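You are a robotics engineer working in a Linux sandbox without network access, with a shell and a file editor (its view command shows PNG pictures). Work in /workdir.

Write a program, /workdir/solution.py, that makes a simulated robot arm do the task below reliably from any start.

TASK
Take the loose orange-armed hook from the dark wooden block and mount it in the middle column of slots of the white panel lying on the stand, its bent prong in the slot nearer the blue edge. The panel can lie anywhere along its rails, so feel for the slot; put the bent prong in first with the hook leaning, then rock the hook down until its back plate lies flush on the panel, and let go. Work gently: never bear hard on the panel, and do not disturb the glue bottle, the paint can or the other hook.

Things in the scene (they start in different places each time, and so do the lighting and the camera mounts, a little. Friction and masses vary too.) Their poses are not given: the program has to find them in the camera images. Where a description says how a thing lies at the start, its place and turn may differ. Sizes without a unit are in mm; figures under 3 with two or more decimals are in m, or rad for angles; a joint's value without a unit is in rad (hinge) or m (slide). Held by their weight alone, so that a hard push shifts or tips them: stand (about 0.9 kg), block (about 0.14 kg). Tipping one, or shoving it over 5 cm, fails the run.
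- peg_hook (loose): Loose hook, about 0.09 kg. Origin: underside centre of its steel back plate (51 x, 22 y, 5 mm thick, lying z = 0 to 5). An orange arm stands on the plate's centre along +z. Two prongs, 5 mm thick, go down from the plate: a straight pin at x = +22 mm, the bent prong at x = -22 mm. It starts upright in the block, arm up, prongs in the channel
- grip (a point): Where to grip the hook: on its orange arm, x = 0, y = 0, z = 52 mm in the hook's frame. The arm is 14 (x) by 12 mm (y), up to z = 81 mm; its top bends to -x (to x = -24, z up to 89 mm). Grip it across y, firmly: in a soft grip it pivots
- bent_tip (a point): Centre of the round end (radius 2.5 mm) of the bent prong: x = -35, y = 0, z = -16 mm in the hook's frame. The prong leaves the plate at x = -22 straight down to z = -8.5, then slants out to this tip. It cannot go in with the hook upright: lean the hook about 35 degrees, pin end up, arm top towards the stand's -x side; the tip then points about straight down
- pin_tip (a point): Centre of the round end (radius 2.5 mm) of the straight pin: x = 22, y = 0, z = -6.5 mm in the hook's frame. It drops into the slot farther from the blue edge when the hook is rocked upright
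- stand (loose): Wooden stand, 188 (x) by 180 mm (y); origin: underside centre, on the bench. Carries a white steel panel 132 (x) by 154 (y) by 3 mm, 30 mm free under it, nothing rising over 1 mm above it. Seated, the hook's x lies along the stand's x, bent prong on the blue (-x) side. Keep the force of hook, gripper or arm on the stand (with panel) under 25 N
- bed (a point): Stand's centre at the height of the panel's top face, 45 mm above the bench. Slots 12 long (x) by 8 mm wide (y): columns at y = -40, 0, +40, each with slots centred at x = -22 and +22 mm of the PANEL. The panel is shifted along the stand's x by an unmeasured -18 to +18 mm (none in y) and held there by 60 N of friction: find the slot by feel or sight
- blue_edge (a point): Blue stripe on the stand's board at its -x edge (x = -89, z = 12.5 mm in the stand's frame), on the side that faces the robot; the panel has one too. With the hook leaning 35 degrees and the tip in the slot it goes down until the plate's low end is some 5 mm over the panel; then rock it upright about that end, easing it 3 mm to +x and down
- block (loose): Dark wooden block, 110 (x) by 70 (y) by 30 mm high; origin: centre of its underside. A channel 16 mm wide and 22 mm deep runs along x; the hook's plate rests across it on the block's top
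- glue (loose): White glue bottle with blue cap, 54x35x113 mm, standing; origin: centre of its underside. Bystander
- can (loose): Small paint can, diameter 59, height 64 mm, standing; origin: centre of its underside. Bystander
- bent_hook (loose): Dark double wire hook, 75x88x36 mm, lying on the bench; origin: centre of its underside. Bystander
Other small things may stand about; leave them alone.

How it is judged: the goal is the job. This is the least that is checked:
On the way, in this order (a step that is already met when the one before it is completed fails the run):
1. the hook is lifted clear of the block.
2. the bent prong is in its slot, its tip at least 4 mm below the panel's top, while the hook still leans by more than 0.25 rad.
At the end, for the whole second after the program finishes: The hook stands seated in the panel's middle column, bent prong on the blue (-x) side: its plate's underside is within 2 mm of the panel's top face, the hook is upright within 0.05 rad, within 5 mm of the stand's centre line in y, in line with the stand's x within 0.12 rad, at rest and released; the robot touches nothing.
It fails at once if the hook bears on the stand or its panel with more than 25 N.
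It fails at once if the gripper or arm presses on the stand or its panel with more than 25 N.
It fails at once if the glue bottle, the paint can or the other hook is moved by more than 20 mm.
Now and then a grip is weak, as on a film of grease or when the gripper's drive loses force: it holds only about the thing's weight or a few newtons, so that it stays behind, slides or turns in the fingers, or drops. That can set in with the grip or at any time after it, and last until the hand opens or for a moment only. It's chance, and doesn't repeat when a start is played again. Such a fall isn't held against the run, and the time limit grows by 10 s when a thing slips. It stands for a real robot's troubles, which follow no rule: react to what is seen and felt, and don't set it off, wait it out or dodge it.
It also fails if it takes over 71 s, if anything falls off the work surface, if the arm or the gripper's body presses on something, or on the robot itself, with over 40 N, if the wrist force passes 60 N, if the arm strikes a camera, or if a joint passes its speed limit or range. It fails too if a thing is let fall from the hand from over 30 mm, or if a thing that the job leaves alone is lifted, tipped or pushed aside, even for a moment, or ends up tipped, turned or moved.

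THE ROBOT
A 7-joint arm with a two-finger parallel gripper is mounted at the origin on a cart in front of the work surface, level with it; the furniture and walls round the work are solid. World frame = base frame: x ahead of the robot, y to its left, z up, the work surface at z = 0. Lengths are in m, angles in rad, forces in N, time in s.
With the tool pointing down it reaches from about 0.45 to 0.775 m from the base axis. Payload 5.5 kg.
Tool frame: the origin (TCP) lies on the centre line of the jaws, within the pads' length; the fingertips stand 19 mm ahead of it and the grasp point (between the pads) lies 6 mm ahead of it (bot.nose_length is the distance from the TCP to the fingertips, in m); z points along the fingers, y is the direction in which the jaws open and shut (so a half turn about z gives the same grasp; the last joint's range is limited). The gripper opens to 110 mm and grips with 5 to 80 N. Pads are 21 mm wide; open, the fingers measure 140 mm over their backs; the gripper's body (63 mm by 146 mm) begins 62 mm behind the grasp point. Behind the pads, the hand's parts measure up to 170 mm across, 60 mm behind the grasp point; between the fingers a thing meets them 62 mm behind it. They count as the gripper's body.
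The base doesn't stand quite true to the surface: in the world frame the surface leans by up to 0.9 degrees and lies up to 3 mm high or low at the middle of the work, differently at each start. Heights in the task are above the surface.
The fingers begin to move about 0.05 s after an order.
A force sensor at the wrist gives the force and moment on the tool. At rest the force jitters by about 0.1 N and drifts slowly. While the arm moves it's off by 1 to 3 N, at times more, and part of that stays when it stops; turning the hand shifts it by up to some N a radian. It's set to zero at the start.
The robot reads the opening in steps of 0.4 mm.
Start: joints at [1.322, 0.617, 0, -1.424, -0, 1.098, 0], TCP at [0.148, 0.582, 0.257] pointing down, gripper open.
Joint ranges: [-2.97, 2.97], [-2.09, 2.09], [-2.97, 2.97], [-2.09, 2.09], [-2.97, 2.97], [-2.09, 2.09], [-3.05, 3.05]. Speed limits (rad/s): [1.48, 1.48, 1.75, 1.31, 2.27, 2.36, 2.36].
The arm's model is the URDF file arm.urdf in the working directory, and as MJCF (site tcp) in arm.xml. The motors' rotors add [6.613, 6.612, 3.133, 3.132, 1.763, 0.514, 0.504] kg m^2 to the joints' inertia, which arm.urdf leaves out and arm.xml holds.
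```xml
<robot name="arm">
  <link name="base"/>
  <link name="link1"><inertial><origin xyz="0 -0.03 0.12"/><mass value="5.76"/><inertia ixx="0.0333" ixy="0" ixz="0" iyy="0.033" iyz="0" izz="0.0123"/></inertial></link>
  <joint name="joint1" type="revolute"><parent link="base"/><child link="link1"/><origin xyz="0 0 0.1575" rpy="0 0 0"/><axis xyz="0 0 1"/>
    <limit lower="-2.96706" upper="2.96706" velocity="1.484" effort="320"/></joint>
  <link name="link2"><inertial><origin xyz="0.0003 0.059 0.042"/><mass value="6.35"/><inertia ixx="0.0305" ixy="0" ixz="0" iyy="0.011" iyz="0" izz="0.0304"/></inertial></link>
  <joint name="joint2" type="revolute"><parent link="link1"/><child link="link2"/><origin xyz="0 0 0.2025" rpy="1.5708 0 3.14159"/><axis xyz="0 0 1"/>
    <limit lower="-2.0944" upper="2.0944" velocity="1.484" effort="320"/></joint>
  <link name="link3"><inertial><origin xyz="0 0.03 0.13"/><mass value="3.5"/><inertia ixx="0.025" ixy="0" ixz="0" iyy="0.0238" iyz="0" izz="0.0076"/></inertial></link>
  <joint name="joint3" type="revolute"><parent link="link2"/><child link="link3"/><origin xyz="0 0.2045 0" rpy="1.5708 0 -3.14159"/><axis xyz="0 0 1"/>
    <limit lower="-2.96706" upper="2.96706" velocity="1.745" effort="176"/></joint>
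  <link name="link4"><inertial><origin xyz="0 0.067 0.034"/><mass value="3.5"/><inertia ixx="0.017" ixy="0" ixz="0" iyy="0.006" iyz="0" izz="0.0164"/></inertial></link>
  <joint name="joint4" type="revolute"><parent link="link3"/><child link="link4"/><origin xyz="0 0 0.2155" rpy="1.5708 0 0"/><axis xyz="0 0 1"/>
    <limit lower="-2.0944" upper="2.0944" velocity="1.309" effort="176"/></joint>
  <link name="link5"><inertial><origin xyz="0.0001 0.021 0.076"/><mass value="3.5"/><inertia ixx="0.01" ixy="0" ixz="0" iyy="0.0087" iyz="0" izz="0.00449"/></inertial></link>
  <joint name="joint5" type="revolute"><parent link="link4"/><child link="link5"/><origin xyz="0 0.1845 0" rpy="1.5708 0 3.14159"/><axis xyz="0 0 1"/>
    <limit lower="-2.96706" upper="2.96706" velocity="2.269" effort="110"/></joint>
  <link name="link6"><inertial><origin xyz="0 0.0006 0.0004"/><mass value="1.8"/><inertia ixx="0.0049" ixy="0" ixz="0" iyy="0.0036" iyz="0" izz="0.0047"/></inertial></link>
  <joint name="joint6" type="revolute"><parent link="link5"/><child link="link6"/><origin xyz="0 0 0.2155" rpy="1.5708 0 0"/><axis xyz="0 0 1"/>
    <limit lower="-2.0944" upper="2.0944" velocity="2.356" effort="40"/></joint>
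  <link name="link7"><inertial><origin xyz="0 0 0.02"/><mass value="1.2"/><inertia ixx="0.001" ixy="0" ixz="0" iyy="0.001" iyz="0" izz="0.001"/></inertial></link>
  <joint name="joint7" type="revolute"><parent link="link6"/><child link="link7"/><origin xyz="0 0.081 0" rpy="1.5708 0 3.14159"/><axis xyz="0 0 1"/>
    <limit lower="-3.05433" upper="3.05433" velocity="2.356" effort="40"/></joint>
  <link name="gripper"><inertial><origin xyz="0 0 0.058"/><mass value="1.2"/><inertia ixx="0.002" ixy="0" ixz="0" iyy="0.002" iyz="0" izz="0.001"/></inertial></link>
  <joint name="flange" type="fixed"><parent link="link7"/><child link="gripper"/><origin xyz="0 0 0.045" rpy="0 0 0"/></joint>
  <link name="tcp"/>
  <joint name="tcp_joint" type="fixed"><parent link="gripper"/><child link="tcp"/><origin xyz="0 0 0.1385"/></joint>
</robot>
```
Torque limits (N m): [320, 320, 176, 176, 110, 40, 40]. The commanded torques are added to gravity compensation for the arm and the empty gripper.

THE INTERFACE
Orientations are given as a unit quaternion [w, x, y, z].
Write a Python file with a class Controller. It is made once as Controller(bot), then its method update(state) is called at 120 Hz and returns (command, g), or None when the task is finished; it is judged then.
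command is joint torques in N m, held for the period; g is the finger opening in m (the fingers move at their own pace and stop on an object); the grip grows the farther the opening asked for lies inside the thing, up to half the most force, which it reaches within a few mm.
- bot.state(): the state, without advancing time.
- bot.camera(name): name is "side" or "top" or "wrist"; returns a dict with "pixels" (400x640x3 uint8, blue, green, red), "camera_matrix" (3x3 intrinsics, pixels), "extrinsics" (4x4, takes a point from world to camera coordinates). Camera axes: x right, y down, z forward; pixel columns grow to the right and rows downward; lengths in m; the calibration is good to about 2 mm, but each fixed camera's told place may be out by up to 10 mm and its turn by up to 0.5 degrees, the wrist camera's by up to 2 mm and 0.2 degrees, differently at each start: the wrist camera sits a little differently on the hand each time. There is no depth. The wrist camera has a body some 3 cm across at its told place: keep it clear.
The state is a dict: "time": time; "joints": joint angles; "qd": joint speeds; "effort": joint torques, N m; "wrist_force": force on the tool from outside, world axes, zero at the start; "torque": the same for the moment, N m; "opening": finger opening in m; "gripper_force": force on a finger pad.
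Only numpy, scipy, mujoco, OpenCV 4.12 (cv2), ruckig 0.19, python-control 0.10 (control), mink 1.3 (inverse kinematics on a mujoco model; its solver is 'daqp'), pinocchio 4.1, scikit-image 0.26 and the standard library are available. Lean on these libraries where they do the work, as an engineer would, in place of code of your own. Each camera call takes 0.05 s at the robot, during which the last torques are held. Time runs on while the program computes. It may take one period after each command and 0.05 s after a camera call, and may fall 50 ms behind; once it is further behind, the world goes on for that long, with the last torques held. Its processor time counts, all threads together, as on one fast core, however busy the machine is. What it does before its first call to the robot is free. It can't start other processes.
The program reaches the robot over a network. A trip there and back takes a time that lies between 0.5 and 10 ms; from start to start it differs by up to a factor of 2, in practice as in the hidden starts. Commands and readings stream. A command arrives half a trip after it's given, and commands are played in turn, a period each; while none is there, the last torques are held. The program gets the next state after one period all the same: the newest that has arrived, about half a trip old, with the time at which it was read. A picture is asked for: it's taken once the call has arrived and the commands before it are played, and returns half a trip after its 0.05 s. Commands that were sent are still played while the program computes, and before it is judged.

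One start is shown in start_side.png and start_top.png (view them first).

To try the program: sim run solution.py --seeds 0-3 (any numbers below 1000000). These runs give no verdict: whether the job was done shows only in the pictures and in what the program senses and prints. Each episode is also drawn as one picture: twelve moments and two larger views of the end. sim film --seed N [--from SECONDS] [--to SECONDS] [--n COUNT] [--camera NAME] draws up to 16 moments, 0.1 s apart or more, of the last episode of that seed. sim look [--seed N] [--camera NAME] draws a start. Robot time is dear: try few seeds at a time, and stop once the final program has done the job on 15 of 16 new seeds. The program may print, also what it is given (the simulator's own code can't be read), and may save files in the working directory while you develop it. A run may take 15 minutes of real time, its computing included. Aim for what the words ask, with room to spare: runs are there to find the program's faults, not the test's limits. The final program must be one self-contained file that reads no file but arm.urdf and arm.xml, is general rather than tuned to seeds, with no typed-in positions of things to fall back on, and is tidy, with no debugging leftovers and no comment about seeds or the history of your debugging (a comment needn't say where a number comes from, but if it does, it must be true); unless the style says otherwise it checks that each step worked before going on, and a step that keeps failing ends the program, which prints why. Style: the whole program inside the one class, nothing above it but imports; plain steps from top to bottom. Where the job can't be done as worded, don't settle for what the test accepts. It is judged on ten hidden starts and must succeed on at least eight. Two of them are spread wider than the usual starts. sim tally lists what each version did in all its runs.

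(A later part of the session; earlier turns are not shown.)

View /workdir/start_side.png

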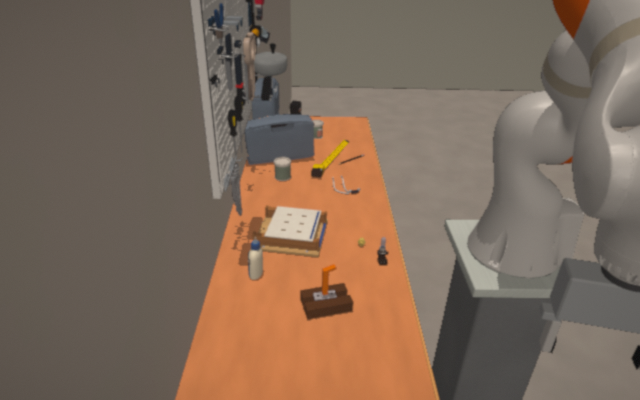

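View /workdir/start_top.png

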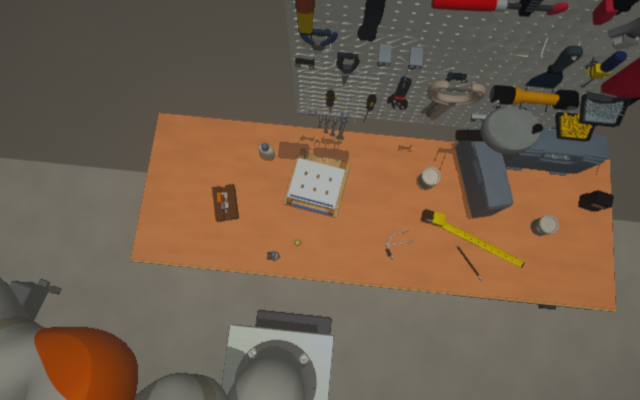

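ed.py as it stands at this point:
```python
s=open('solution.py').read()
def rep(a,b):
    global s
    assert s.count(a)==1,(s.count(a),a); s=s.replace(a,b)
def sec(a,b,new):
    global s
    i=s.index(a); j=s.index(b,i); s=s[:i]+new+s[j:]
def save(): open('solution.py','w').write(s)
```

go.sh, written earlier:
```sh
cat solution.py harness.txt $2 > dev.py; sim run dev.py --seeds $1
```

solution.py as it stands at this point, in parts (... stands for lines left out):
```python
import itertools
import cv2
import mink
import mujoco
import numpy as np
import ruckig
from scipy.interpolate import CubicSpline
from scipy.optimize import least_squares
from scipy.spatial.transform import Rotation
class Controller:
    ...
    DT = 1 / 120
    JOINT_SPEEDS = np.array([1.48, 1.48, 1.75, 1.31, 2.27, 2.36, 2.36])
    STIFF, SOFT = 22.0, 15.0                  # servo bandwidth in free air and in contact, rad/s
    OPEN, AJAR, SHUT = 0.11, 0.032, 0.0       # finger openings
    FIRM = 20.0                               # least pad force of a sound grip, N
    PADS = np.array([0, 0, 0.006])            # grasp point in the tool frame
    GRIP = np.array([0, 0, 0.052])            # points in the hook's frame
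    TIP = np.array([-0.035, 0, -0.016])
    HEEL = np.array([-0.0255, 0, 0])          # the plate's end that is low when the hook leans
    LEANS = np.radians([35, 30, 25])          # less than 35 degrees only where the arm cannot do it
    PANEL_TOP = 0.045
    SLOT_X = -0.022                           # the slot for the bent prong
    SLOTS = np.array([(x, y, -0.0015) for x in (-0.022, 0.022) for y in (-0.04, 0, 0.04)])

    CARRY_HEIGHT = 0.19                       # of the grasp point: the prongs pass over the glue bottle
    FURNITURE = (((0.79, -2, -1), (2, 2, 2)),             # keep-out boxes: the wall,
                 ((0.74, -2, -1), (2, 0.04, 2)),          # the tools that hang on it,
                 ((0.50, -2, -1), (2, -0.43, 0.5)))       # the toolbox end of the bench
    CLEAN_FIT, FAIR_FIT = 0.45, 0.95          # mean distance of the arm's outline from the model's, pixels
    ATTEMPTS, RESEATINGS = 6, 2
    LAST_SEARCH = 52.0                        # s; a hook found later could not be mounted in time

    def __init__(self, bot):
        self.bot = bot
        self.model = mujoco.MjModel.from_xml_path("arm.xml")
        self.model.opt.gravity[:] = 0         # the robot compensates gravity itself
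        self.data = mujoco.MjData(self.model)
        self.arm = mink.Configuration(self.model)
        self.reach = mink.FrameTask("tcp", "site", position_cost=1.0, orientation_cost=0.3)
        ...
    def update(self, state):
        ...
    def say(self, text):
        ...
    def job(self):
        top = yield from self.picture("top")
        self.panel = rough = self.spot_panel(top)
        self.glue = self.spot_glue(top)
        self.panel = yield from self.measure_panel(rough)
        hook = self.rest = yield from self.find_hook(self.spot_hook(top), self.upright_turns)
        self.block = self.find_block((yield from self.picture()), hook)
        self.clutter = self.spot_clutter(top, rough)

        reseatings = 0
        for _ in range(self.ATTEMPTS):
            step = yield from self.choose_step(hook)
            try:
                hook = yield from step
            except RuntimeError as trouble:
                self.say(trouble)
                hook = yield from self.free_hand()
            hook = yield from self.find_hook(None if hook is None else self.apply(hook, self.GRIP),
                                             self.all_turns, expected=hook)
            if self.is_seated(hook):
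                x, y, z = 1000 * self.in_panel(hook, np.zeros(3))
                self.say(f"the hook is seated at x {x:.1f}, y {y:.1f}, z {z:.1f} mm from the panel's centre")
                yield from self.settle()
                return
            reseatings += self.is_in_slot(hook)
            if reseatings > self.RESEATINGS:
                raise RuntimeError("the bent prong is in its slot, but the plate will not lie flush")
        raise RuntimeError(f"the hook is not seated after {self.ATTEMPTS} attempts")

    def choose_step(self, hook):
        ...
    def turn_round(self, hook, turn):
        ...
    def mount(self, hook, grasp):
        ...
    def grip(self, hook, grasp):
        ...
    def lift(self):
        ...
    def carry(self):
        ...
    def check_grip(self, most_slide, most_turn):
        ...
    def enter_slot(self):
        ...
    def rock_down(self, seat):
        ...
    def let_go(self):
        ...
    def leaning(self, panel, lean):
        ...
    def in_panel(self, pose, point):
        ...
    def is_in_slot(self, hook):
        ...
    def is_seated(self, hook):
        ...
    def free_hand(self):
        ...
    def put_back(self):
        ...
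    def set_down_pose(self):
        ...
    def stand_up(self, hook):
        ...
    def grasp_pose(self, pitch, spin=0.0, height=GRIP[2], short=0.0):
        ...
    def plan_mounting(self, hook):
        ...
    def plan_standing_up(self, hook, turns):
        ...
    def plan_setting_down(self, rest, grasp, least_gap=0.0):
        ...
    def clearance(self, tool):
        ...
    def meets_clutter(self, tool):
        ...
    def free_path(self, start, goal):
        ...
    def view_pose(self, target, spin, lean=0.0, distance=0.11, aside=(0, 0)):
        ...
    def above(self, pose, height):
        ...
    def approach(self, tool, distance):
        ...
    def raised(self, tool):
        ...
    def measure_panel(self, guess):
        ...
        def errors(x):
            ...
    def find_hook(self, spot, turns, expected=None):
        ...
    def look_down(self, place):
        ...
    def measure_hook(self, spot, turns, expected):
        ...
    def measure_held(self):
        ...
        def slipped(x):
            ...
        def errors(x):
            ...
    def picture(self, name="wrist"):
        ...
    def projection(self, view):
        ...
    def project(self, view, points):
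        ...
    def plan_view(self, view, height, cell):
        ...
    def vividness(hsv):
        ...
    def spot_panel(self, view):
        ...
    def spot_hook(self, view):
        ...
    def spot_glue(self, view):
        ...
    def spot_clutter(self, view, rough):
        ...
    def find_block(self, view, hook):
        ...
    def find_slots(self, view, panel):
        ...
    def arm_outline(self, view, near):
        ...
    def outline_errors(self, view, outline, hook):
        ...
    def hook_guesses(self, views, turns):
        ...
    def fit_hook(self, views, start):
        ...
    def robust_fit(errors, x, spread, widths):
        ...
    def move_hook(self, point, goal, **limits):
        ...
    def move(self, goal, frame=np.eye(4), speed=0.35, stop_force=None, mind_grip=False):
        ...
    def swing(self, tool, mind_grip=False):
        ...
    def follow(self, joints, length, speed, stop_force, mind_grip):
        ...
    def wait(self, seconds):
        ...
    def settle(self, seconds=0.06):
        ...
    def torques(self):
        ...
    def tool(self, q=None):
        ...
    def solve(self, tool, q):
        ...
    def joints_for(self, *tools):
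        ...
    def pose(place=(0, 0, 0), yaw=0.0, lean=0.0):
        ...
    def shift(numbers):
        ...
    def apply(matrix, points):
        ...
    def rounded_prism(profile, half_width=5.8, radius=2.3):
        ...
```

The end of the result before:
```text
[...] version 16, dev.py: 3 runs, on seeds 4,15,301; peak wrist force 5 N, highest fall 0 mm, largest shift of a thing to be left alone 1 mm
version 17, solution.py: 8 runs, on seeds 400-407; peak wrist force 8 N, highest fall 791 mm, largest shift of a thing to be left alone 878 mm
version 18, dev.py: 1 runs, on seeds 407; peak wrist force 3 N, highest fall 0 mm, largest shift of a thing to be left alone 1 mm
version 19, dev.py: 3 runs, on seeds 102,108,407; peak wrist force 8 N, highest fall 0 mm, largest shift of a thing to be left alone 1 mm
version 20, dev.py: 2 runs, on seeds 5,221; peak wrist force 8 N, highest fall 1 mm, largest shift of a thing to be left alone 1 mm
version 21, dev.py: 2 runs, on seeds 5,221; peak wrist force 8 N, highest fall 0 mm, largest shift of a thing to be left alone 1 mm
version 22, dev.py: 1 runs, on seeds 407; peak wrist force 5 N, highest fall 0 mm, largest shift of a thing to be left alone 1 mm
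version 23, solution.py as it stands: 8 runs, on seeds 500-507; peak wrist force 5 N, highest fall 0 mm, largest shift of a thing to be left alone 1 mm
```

```bash
cd /workdir && sim tally | head -30; sim tally --help; ls pics | grep -E '_40[0-7]'; grep -l "seed 400" /tmp/bash_jobs.*/*/stdout | head | while read f; do cat $f | head -60; done
```

```text
versions 1-11: 48 runs
version 12, solution.py: 16 runs, on seeds 108-115,203,205,214-215,221,224,233,235; peak wrist force 12 N, highest fall 0 mm, largest shift of a thing to be left alone 1 mm
version 13, solution.py: 10 runs, on seeds 106,221,300-307; peak wrist force 20 N, highest fall 0 mm, largest shift of a thing to be left alone 1 mm
version 14, dev.py: 3 runs, on seeds 11,13,19; peak wrist force 4 N, highest fall 3 mm, largest shift of a thing to be left alone 1 mm
version 15, dev.py: 1 runs, on seeds 301; peak wrist force 5 N, highest fall 0 mm, largest shift of a thing to be left alone 1 mm
version 16, dev.py: 3 runs, on seeds 4,15,301; peak wrist force 5 N, highest fall 0 mm, largest shift of a thing to be left alone 1 mm
version 17, solution.py: 8 runs, on seeds 400-407; peak wrist force 8 N, highest fall 791 mm, largest shift of a thing to be left alone 878 mm
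version 18, dev.py: 1 runs, on seeds 407; peak wrist force 3 N, highest fall 0 mm, largest shift of a thing to be left alone 1 mm
version 19, dev.py: 3 runs, on seeds 102,108,407; peak wrist force 8 N, highest fall 0 mm, largest shift of a thing to be left alone 1 mm
version 20, dev.py: 2 runs, on seeds 5,221; peak wrist force 8 N, highest fall 1 mm, largest shift of a thing to be left alone 1 mm
version 21, dev.py: 2 runs, on seeds 5,221; peak wrist force 8 N, highest fall 0 mm, largest shift of a thing to be left alone 1 mm
version 22, dev.py: 1 runs, on seeds 407; peak wrist force 5 N, highest fall 0 mm, largest shift of a thing to be left alone 1 mm
version 23, solution.py as it stands: 8 runs, on seeds 500-507; peak wrist force 5 N, highest fall 0 mm, largest shift of a thing to be left alone 1 mm
usage: sim tally [-h] [program]

positional arguments:
  program

options:
  -h, --help  show this help message and exit
film_89_400.png
film_89_401.png
film_89_402.png
film_89_403.png
film_89_404.png
film_89_405.png
film_89_406.png
film_89_407.png
film_90_407.png
film_93_407.png
film_98_407.png
```

```bash
cd /workdir && python - <<'E'
import cv2,numpy as np
o=[]
for s in range(400,408):
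    im=cv2.imread(f'pics/film_89_{s}.png'); a=im[675:,600:].copy(); b=cv2.resize(im[:225,:300],(600,450)); c=cv2.resize(im[450:675,900:],(600,450))
    x=np.hstack([b,c,a]); cv2.putText(x,str(s),(10,60),0,1.5,(0,0,255),3); o.append(x)
cv2.imwrite('m.png',np.vstack(o[:4])); cv2.imwrite('m2.png',np.vstack(o[4:]))
E
grep -rl "seed 40[0-7]" /tmp/bash_jobs* 2>/dev/null | head
```

View /workdir/m.png

View /workdir/m2.png

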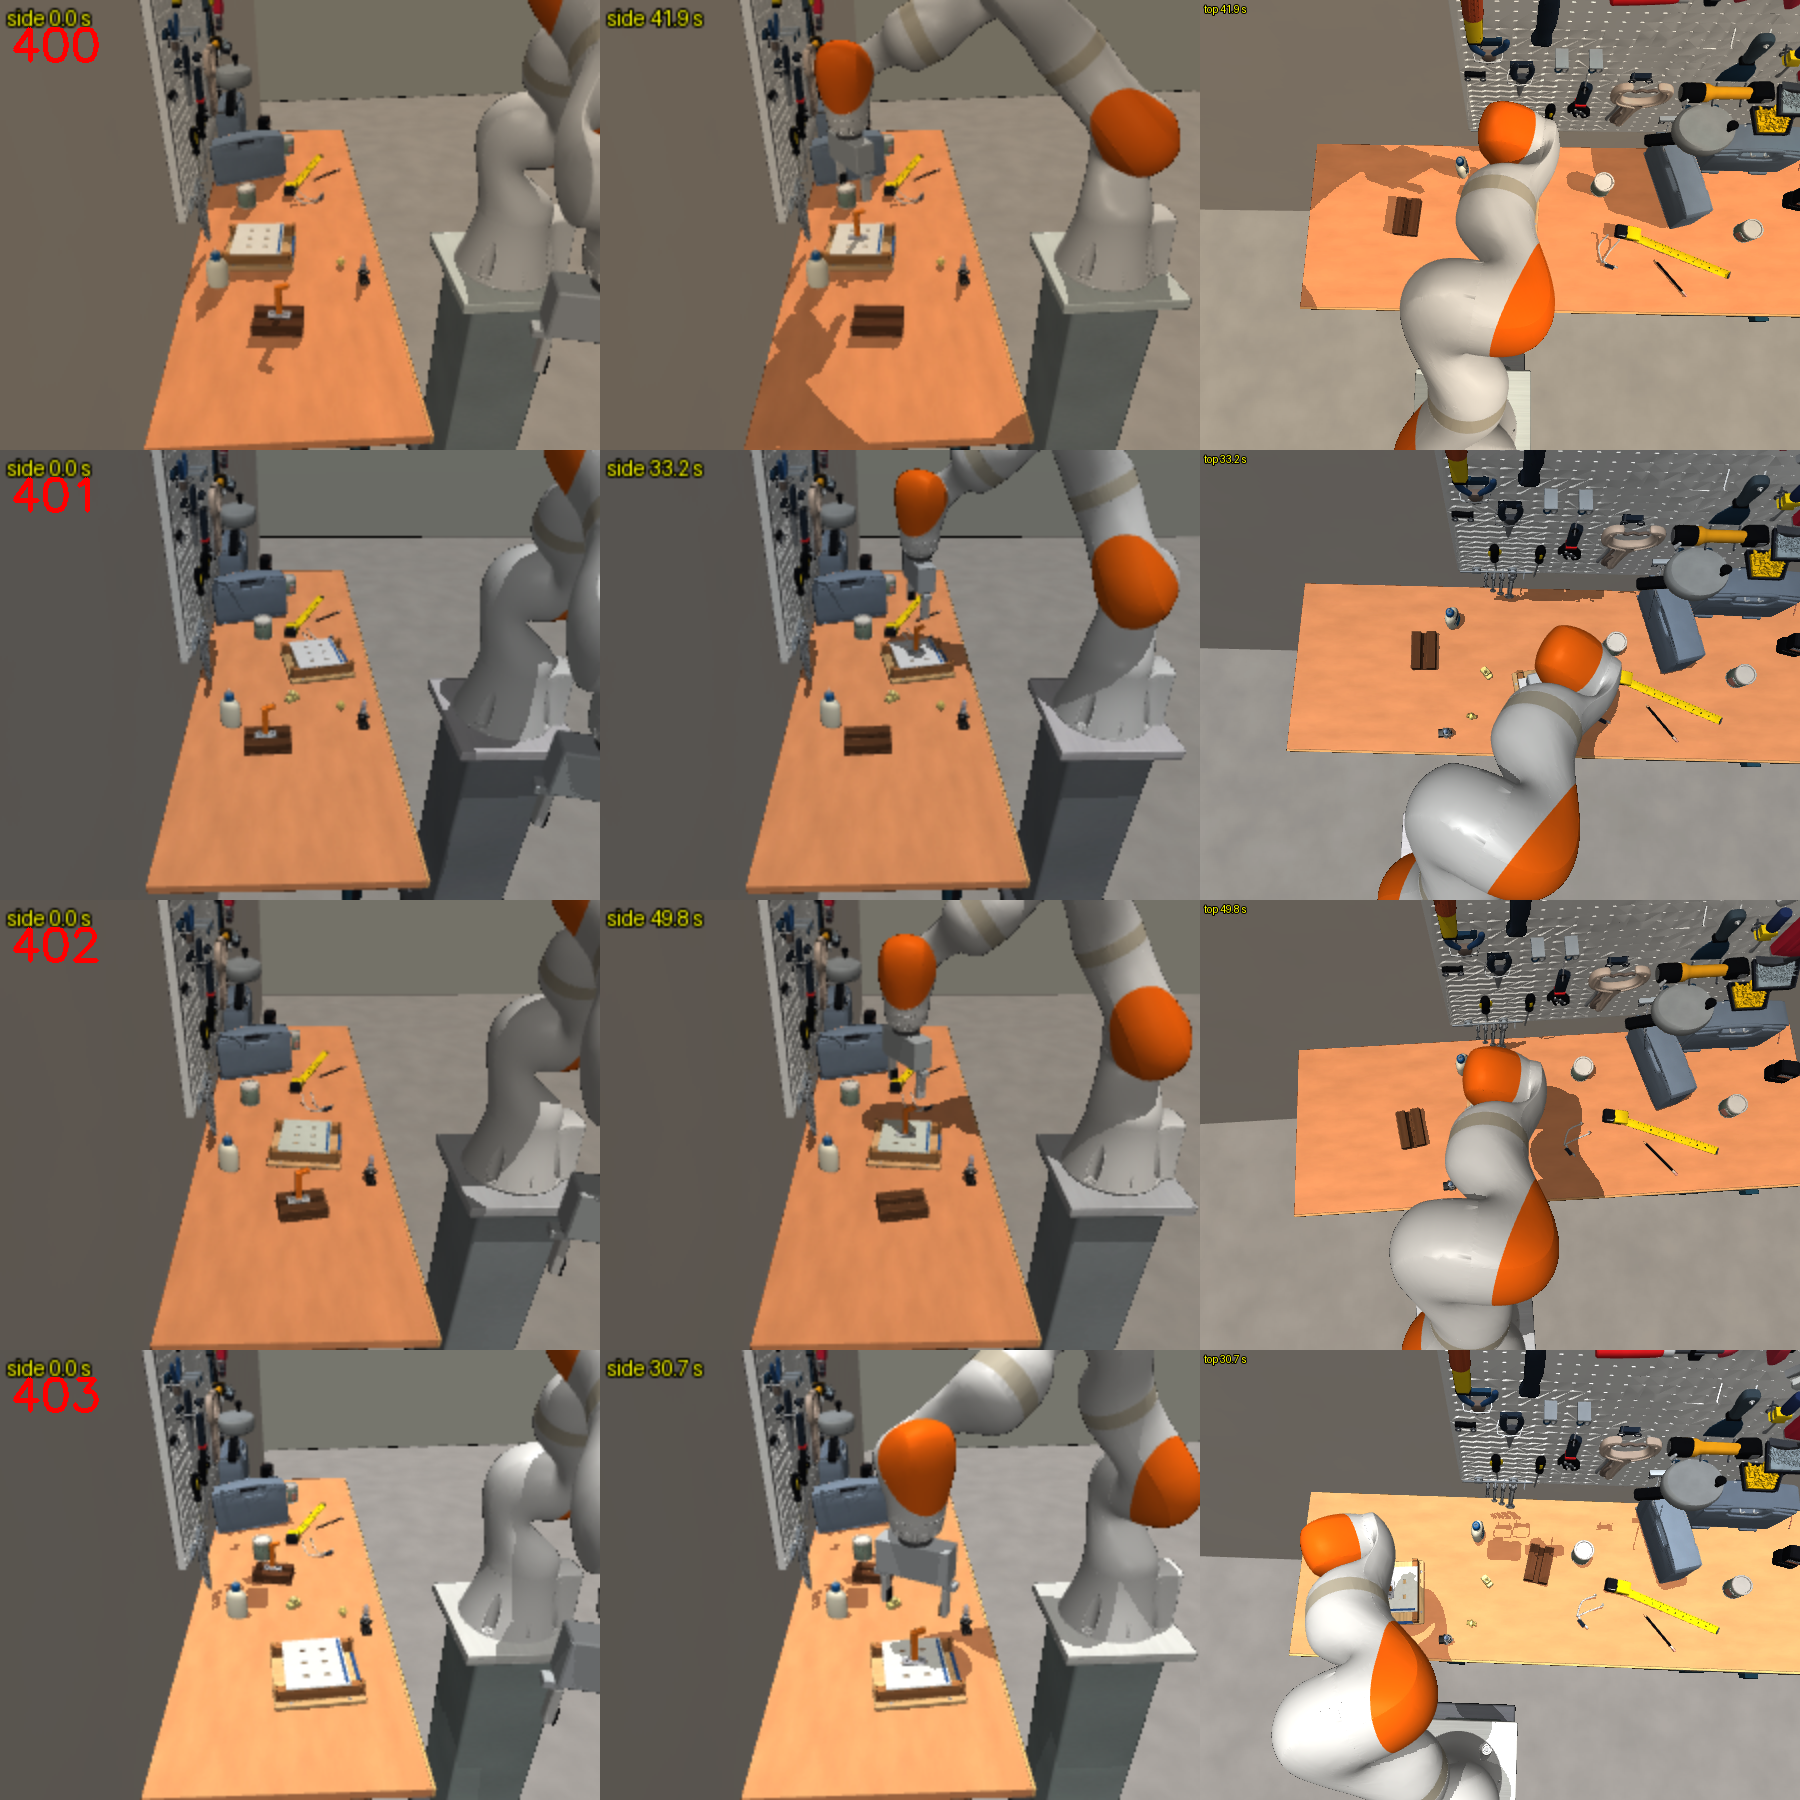

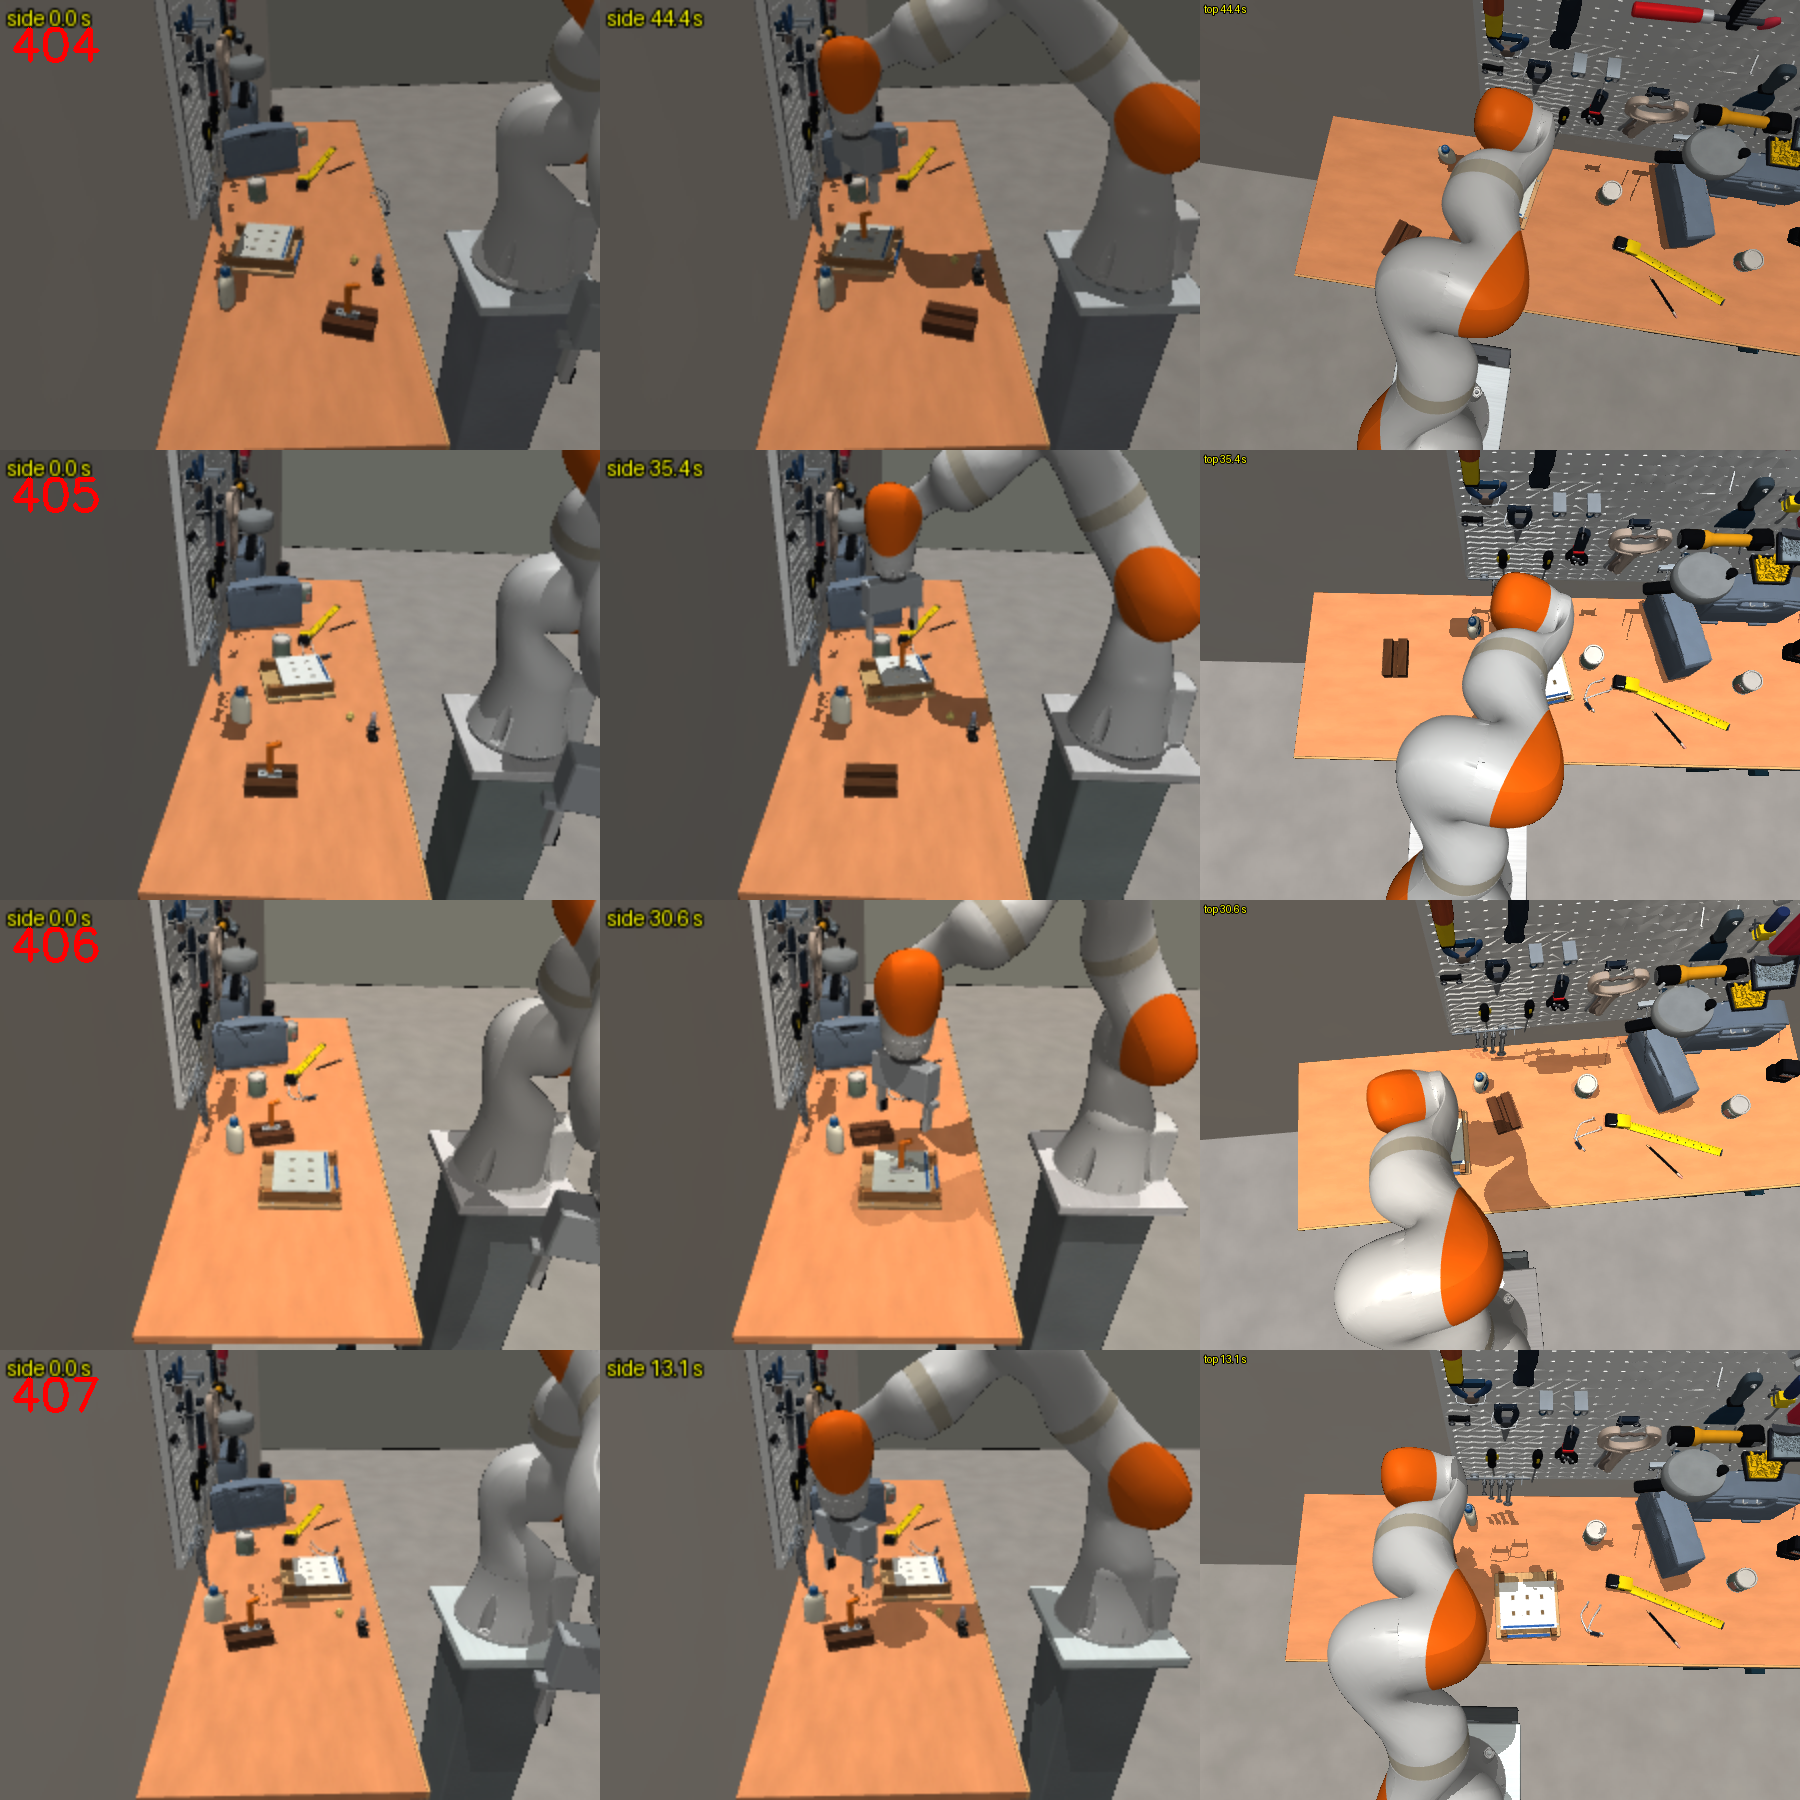

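```bash
cd /workdir && sim film --seed 404 --from 0 --to 0.8 --n 8 --camera top
```

```text
picture: /workdir/pics/part_4_404.png
```

View /workdir/pics/part_4_404.png

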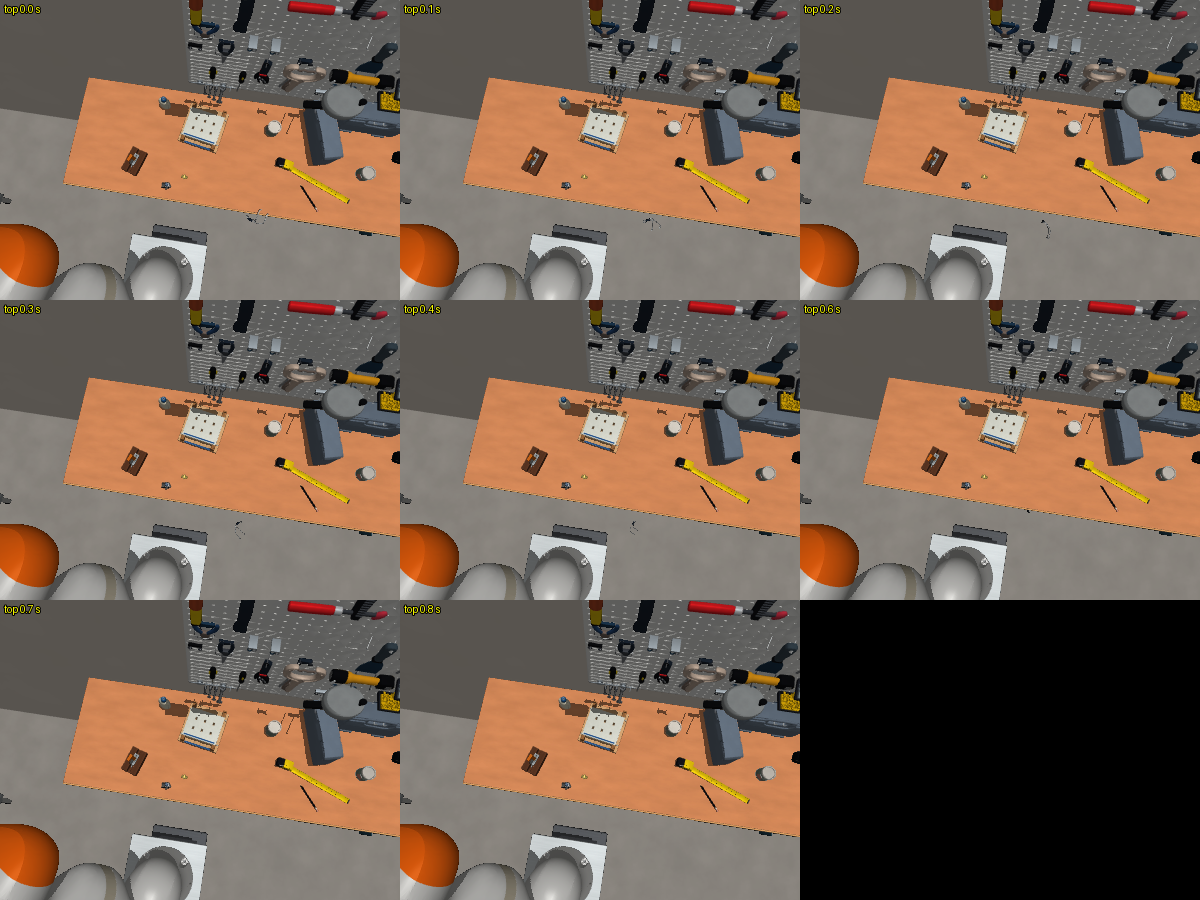

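```bash
cd /workdir && python - <<'E'
from ed import *
rep('''            hook = yield from self.find_hook(None if hook is None else self.apply(hook, self.GRIP),
                                             self.all_turns, expected=hook)
''','''            if hook is not None and self.is_seated(hook) and self.state["time"] > self.LAST_LOOK:
                self.say("no time is left to look at the hook: its place is known by feel only")
            else:
                hook = yield from self.find_hook(None if hook is None else self.apply(hook, self.GRIP),
                                                 self.all_turns, expected=hook)
''')
rep('''mounted in time
''','''mounted in time
    LAST_LOOK = 61.0                          # s; a later look at the mounted hook might not end in time
''')
save()
E
echo "    LAST_LOOK=0" > late.txt; sh go.sh 501 late.txt | grep -v printed
```

```text
seed 501: ran (26.72 s, 0.59 s of it while the program computed)
  peaks (forces smoothed over 0.04 s; joint_speed as a share of its limit): {'wrist_N': 4.9, 'joint_speed': 0.65}
    tag 11fc
      8.8 s    hook [ 601.  -144.4   28.    -0.4    0.2   10.5] rel [  26.6 -231.1  -14.2   -0.2   -0.     8.7] miss 0.26
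      9.3 s    grasp [-0.18  0.   -0.98] [0. 1. 0.] panel [566.9  85.8  41.1  -0.3   0.2   1.9] glue [0.67 0.01 0.11] lean 0.6108652381980153
     25.4 s  no time is left to look at the hook: its place is known by feel only
     25.4 s  the hook is seated at x 0.5, y 0.2, z -0.1 mm from the panel's centre
seed 501 drawn, picture: /workdir/pics/film_107_501.png
1 run
```

```bash
cd /workdir && awk 'length>128{print FILENAME": "FNR": "length}' solution.py; grep -n -i -E "seed|debug|todo|pickle|imwrite" solution.py; python - <<'E'
import ast,re
s=open('solution.py').read(); t=ast.parse(s)
print([type(n).__name__ for n in t.body])
for n in t.body[-1].body:
    names=[n.name] if isinstance(n,ast.FunctionDef) else [x.id for x in ast.walk(n) if isinstance(x,ast.Name) and isinstance(x.ctx,ast.Store)]
    for k in names:
        if not re.search(r'self\.'+k+r'\b',s): print('unused?',k)
E
sed -n 106,160p solution.py; sed -n 665,700p solution.py; md5sum solution.py
```

```bash
cd /workdir && sim run solution.py --seeds 600-607 | grep -v -e printed -e drawn
```

```text
['Import', 'Import', 'Import', 'Import', 'Import', 'Import', 'ImportFrom', 'ImportFrom', 'ImportFrom', 'ClassDef']
unused? x
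unused? y
unused? __init__
unused? update
    # ---------------------------------------------------------------------- the job

    def job(self):
        top = yield from self.picture("top")
        self.panel = rough = self.spot_panel(top)
        self.glue = self.spot_glue(top)
        self.panel = yield from self.measure_panel(rough)
        hook = self.rest = yield from self.find_hook(self.spot_hook(top), self.upright_turns)
        self.block = self.find_block((yield from self.picture()), hook)
        self.clutter = self.spot_clutter(top, rough)

        reseatings = 0
        for _ in range(self.ATTEMPTS):
            step = yield from self.choose_step(hook)
            try:
                hook = yield from step
            except RuntimeError as trouble:
                self.say(trouble)
                hook = yield from self.free_hand()
            if hook is not None and self.is_seated(hook) and self.state["time"] > self.LAST_LOOK:
                self.say("no time is left to look at the hook: its place is known by feel only")
            else:
                hook = yield from self.find_hook(None if hook is None else self.apply(hook, self.GRIP),
                                                 self.all_turns, expected=hook)
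            if self.is_seated(hook):
                x, y, z = 1000 * self.in_panel(hook, np.zeros(3))
                self.say(f"the hook is seated at x {x:.1f}, y {y:.1f}, z {z:.1f} mm from the panel's centre")
                yield from self.settle()
                return
            reseatings += self.is_in_slot(hook)
            if reseatings > self.RESEATINGS:
                raise RuntimeError("the bent prong is in its slot, but the plate will not lie flush")
        raise RuntimeError(f"the hook is not seated after {self.ATTEMPTS} attempts")

    def choose_step(self, hook):
        """Mount the hook if one grasp will do; else first bring it into a pose from which one will."""
        grasp, self.lean = yield from self.plan_mounting(hook)
        if grasp is not None:
            return self.mount(hook, grasp)
        if hook[2, 2] < 0.9 or np.linalg.norm((hook - self.rest)[:3, 3]) > 0.02:
            return self.stand_up(hook)
        turn = np.pi if hook[:3, 0] @ self.block[:3, 0] > 0 else 0
        if (yield from self.plan_mounting(self.block @ self.pose(yaw=turn)))[0] is None:
            raise RuntimeError("no grasp lets the arm reach both the hook and the slot")
        return self.turn_round(hook, turn)

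    def turn_round(self, hook, turn):
        """Reverse the hook in the block, so that the pitched hand can take it from the side away from the wall."""
        self.say("turning the hook round in the block for a better grasp")
        grasp, rest = yield from self.plan_standing_up(hook, (turn,))
        yield from self.grip(hook, grasp)
        yield from self.lift()
        self.rest = rest
        return (yield from self.put_back())


        # The hook is measured more finely than these edges, so the centre line may move a little towards it.
        return best @ self.pose((0, np.clip((np.linalg.inv(best) @ hook)[1, 3], -0.0015, 0.0015), 0))

    def find_slots(self, view, panel):
        """The pixels at which wood shows through the six slots, in the order of SLOTS, or None.

        Each slot is judged against its own surroundings, as haze on the lens can pale some of them.
        """
        blue, _, red = cv2.split(np.float32(view["pixels"]))
        warmth = cv2.medianBlur(np.maximum(red - blue, 0) / (red + 10), 3)
        warmth = cv2.morphologyEx(warmth, cv2.MORPH_TOPHAT, np.ones((25, 25)))
        wood = warmth > np.maximum(0.5 * cv2.dilate(warmth, np.ones((11, 11))), 0.07)
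        _, _, stats, centres = cv2.connectedComponentsWithStats(np.uint8(wood))
        seen = centres[(stats[:, cv2.CC_STAT_AREA] > 50) & (stats[:, cv2.CC_STAT_AREA] < 400)]
        if len(seen) < 6:
            return None
        expected = self.project(view, self.apply(panel, self.SLOTS))
        gaps = min((np.linalg.norm(seen - (expected + anchor - expected[1])[:, None], axis=2) for anchor in seen),
                   key=lambda gaps: gaps.min(axis=1).sum())
        return seen[gaps.argmin(axis=1)] if gaps.min(axis=1).max() < 15 else None

    def arm_outline(self, view, near):
        """Points on the outline of the orange arm near a given place, to a fraction of a pixel, or None."""
        u, v, depth = self.apply(self.projection(view), near)
        pixels_per_metre = view["camera_matrix"][0, 0] / depth
        body_row = self.project(view, self.apply(view["tool"], np.array([-0.027, 0, -0.056])))[1]
        vivid = cv2.medianBlur(self.vividness(cv2.cvtColor(view["pixels"], cv2.COLOR_BGR2HSV)), 3)
        window = cv2.circle(np.zeros_like(vivid), (round(u / depth), round(v / depth)), round(0.04 * pixels_per_metre), 1, -1)
        _, peak, _, core = cv2.minMaxLoc(cv2.blur(vivid, (9, 9)), window)
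        step = cv2.morphologyEx(vivid, cv2.MORPH_GRADIENT, np.ones((5, 5)))

        # Glare washes out the colours, so take the level at which the patch has the sharpest border all round.
        best_contrast, points = 15, None
        for level in range(int(min(peak, vivid[core[::-1]])) - 8, 40, -6):
            mask = cv2.morphologyEx(np.uint8(vivid > level), cv2.MORPH_OPEN, np.ones((3, 3)))
e1715f4db5a588bbbfc6ea2736e6626f  solution.py
```

```text
seed 600: ran (30.32 s, 0.58 s of it while the program computed)
  peaks (forces smoothed over 0.04 s; joint_speed as a share of its limit): {'wrist_N': 4.27, 'joint_speed': 0.65}
     28.9 s  the hook is seated at x 0.9, y 0.1, z 0.6 mm from the panel's centre
seed 601: ran (29.74 s, 0.59 s of it while the program computed)
  peaks (forces smoothed over 0.04 s; joint_speed as a share of its limit): {'wrist_N': 3.8, 'joint_speed': 0.65}
     28.3 s  the hook is seated at x 0.5, y -0.0, z 0.0 mm from the panel's centre
seed 602: ran (31.1 s, 0.57 s of it while the program computed)
  peaks (forces smoothed over 0.04 s; joint_speed as a share of its limit): {'wrist_N': 4.09, 'joint_speed': 0.65}
     29.7 s  the hook is seated at x 0.6, y -0.1, z 0.3 mm from the panel's centre
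seed 603: ran (31.52 s, 0.58 s of it while the program computed)
  peaks (forces smoothed over 0.04 s; joint_speed as a share of its limit): {'wrist_N': 4.36, 'joint_speed': 0.65}
     30.1 s  the hook is seated at x 0.1, y -0.2, z -0.2 mm from the panel's centre
seed 604: ran (29.98 s, 0.25 s of it while the program computed)
  peaks (forces smoothed over 0.04 s; joint_speed as a share of its limit): {'wrist_N': 3.49, 'joint_speed': 0.65}
     28.6 s  the hook is seated at x 0.5, y 0.1, z 0.4 mm from the panel's centre
seed 605: ran (31.27 s, 0.55 s of it while the program computed)
  peaks (forces smoothed over 0.04 s; joint_speed as a share of its limit): {'wrist_N': 3.46, 'joint_speed': 0.65}
     22.6 s  the hook is felt in the fingers but is seen poorly
     29.9 s  the hook is seated at x 0.4, y 0.1, z 0.1 mm from the panel's centre
seed 606: ran (29.92 s, 0.53 s of it while the program computed)
  peaks (forces smoothed over 0.04 s; joint_speed as a share of its limit): {'wrist_N': 4.83, 'joint_speed': 0.65}
     28.5 s  the hook is seated at x 0.5, y -0.0, z 0.3 mm from the panel's centre
seed 607: ran (29.78 s, 0.61 s of it while the program computed)
  peaks (forces smoothed over 0.04 s; joint_speed as a share of its limit): {'wrist_N': 4.26, 'joint_speed': 0.65}
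     28.4 s  the hook is seated at x 0.5, y 0.2, z 0.1 mm from the panel's centre
8 run
```

```bash
cd /workdir && sim run solution.py --seeds 608-615 | grep -v -e printed -e drawn; sim tally | tail -3
python - <<'E'
import cv2,numpy as np,glob
o=[]
for s in range(600,616):
    im=cv2.imread(sorted(glob.glob(f'pics/film_*_{s}.png'))[-1]); x=im[675:1035,60:540].copy(); cv2.putText(x,str(s),(10,40),0,1,(0,0,255),2); o.append(x)
cv2.imwrite('m.png',np.vstack([np.hstack(o[k:k+4]) for k in range(0,16,4)]))
E
```

View /workdir/m.png

```text
seed 608: ran (30.56 s, 0.55 s of it while the program computed)
  peaks (forces smoothed over 0.04 s; joint_speed as a share of its limit): {'wrist_N': 3.57, 'joint_speed': 0.65}
     29.1 s  the hook is seated at x 0.4, y 0.1, z 0.3 mm from the panel's centre
seed 609: ran (30.95 s, 0.52 s of it while the program computed)
  peaks (forces smoothed over 0.04 s; joint_speed as a share of its limit): {'wrist_N': 3.57, 'joint_speed': 0.65}
     29.5 s  the hook is seated at x 0.5, y 0.1, z 0.2 mm from the panel's centre
seed 610: ran (29.95 s, 0.53 s of it while the program computed)
  peaks (forces smoothed over 0.04 s; joint_speed as a share of its limit): {'wrist_N': 4.12, 'joint_speed': 0.65}
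     14.0 s  the hook is felt in the fingers but is seen poorly
     28.5 s  the hook is seated at x 0.8, y -0.0, z 0.7 mm from the panel's centre
seed 611: ran (30.43 s, 0.62 s of it while the program computed)
  peaks (forces smoothed over 0.04 s; joint_speed as a share of its limit): {'wrist_N': 4.78, 'joint_speed': 0.65}
     29.0 s  the hook is seated at x 0.6, y 0.0, z 0.4 mm from the panel's centre
seed 612: ran (32.57 s, 0.53 s of it while the program computed)
  peaks (forces smoothed over 0.04 s; joint_speed as a share of its limit): {'wrist_N': 3.09, 'joint_speed': 0.65}
     31.1 s  the hook is seated at x 0.1, y -0.1, z 0.2 mm from the panel's centre
seed 613: ran (30.92 s, 0.76 s of it while the program computed)
  peaks (forces smoothed over 0.04 s; joint_speed as a share of its limit): {'wrist_N': 5.12, 'joint_speed': 0.65}
     10.7 s  the arm's reach allows a lean of only 25 degrees
     29.4 s  the hook is seated at x 0.7, y -0.0, z -0.1 mm from the panel's centre
seed 614: ran (32.33 s, 0.55 s of it while the program computed)
  peaks (forces smoothed over 0.04 s; joint_speed as a share of its limit): {'wrist_N': 5.22, 'joint_speed': 0.65}
     30.9 s  the hook is seated at x 0.5, y 0.1, z -0.6 mm from the panel's centre
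seed 615: ran (51.15 s, 0.62 s of it while the program computed)
  peaks (forces smoothed over 0.04 s; joint_speed as a share of its limit): {'wrist_N': 6.96, 'joint_speed': 0.65}
     10.4 s  turning the hook round in the block for a better grasp
     49.7 s  the hook is seated at x 0.1, y -0.1, z 0.1 mm from the panel's centre
8 run
version 23, solution.py: 8 runs, on seeds 500-507; peak wrist force 5 N, highest fall 0 mm, largest shift of a thing to be left alone 1 mm
version 24, dev.py: 1 runs, on seeds 501; peak wrist force 5 N, highest fall 0 mm, largest shift of a thing to be left alone 1 mm
version 25, solution.py as it stands: 16 runs, on seeds 600-615; peak wrist force 7 N, highest fall 0 mm, largest shift of a thing to be left alone 1 mm
```

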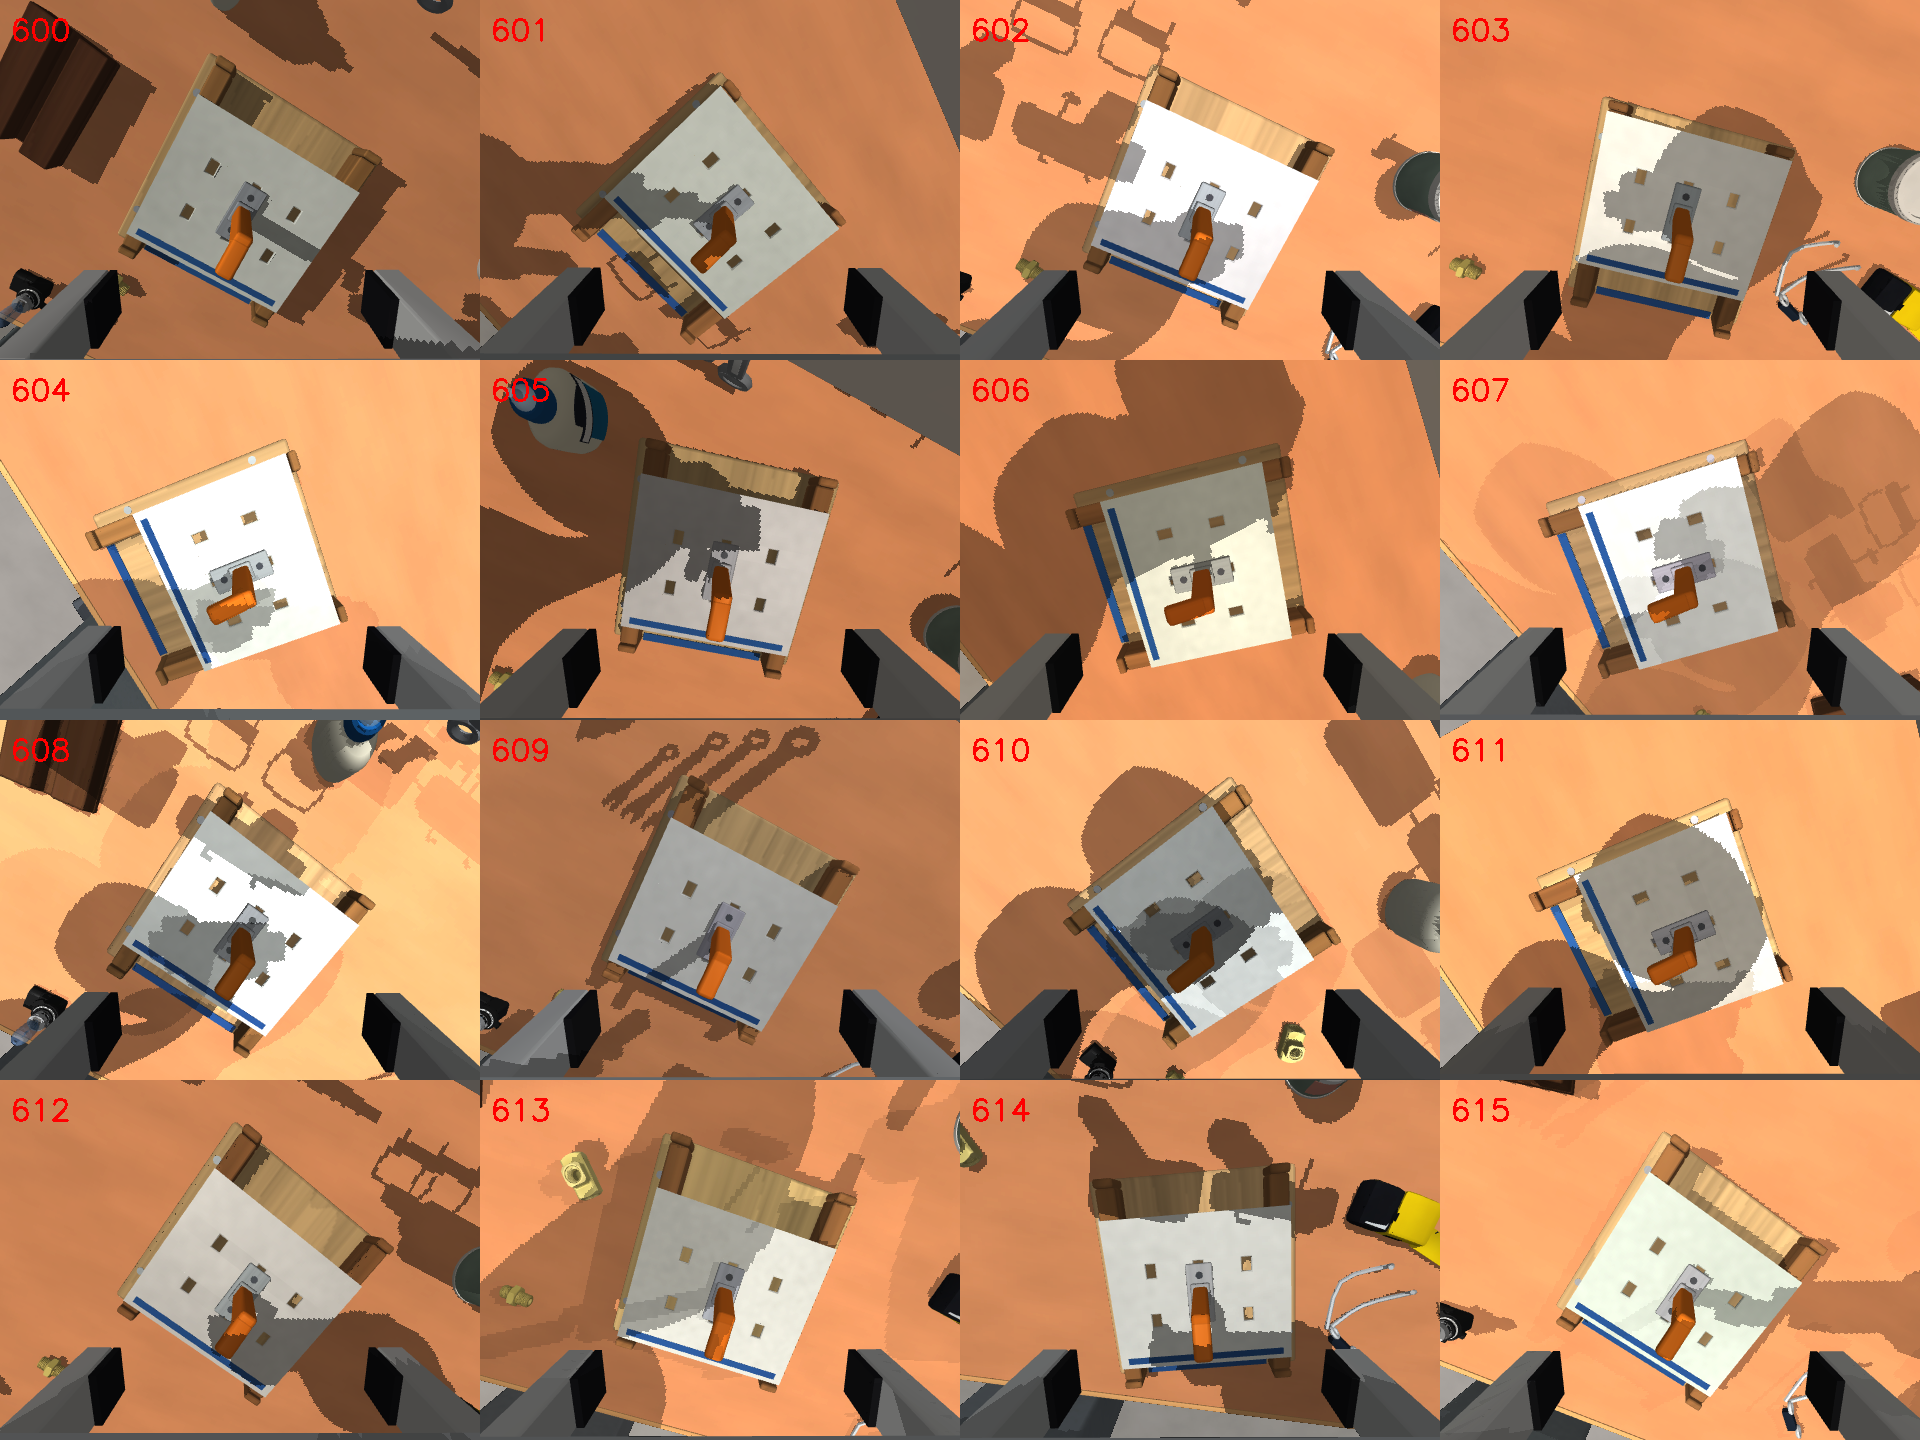

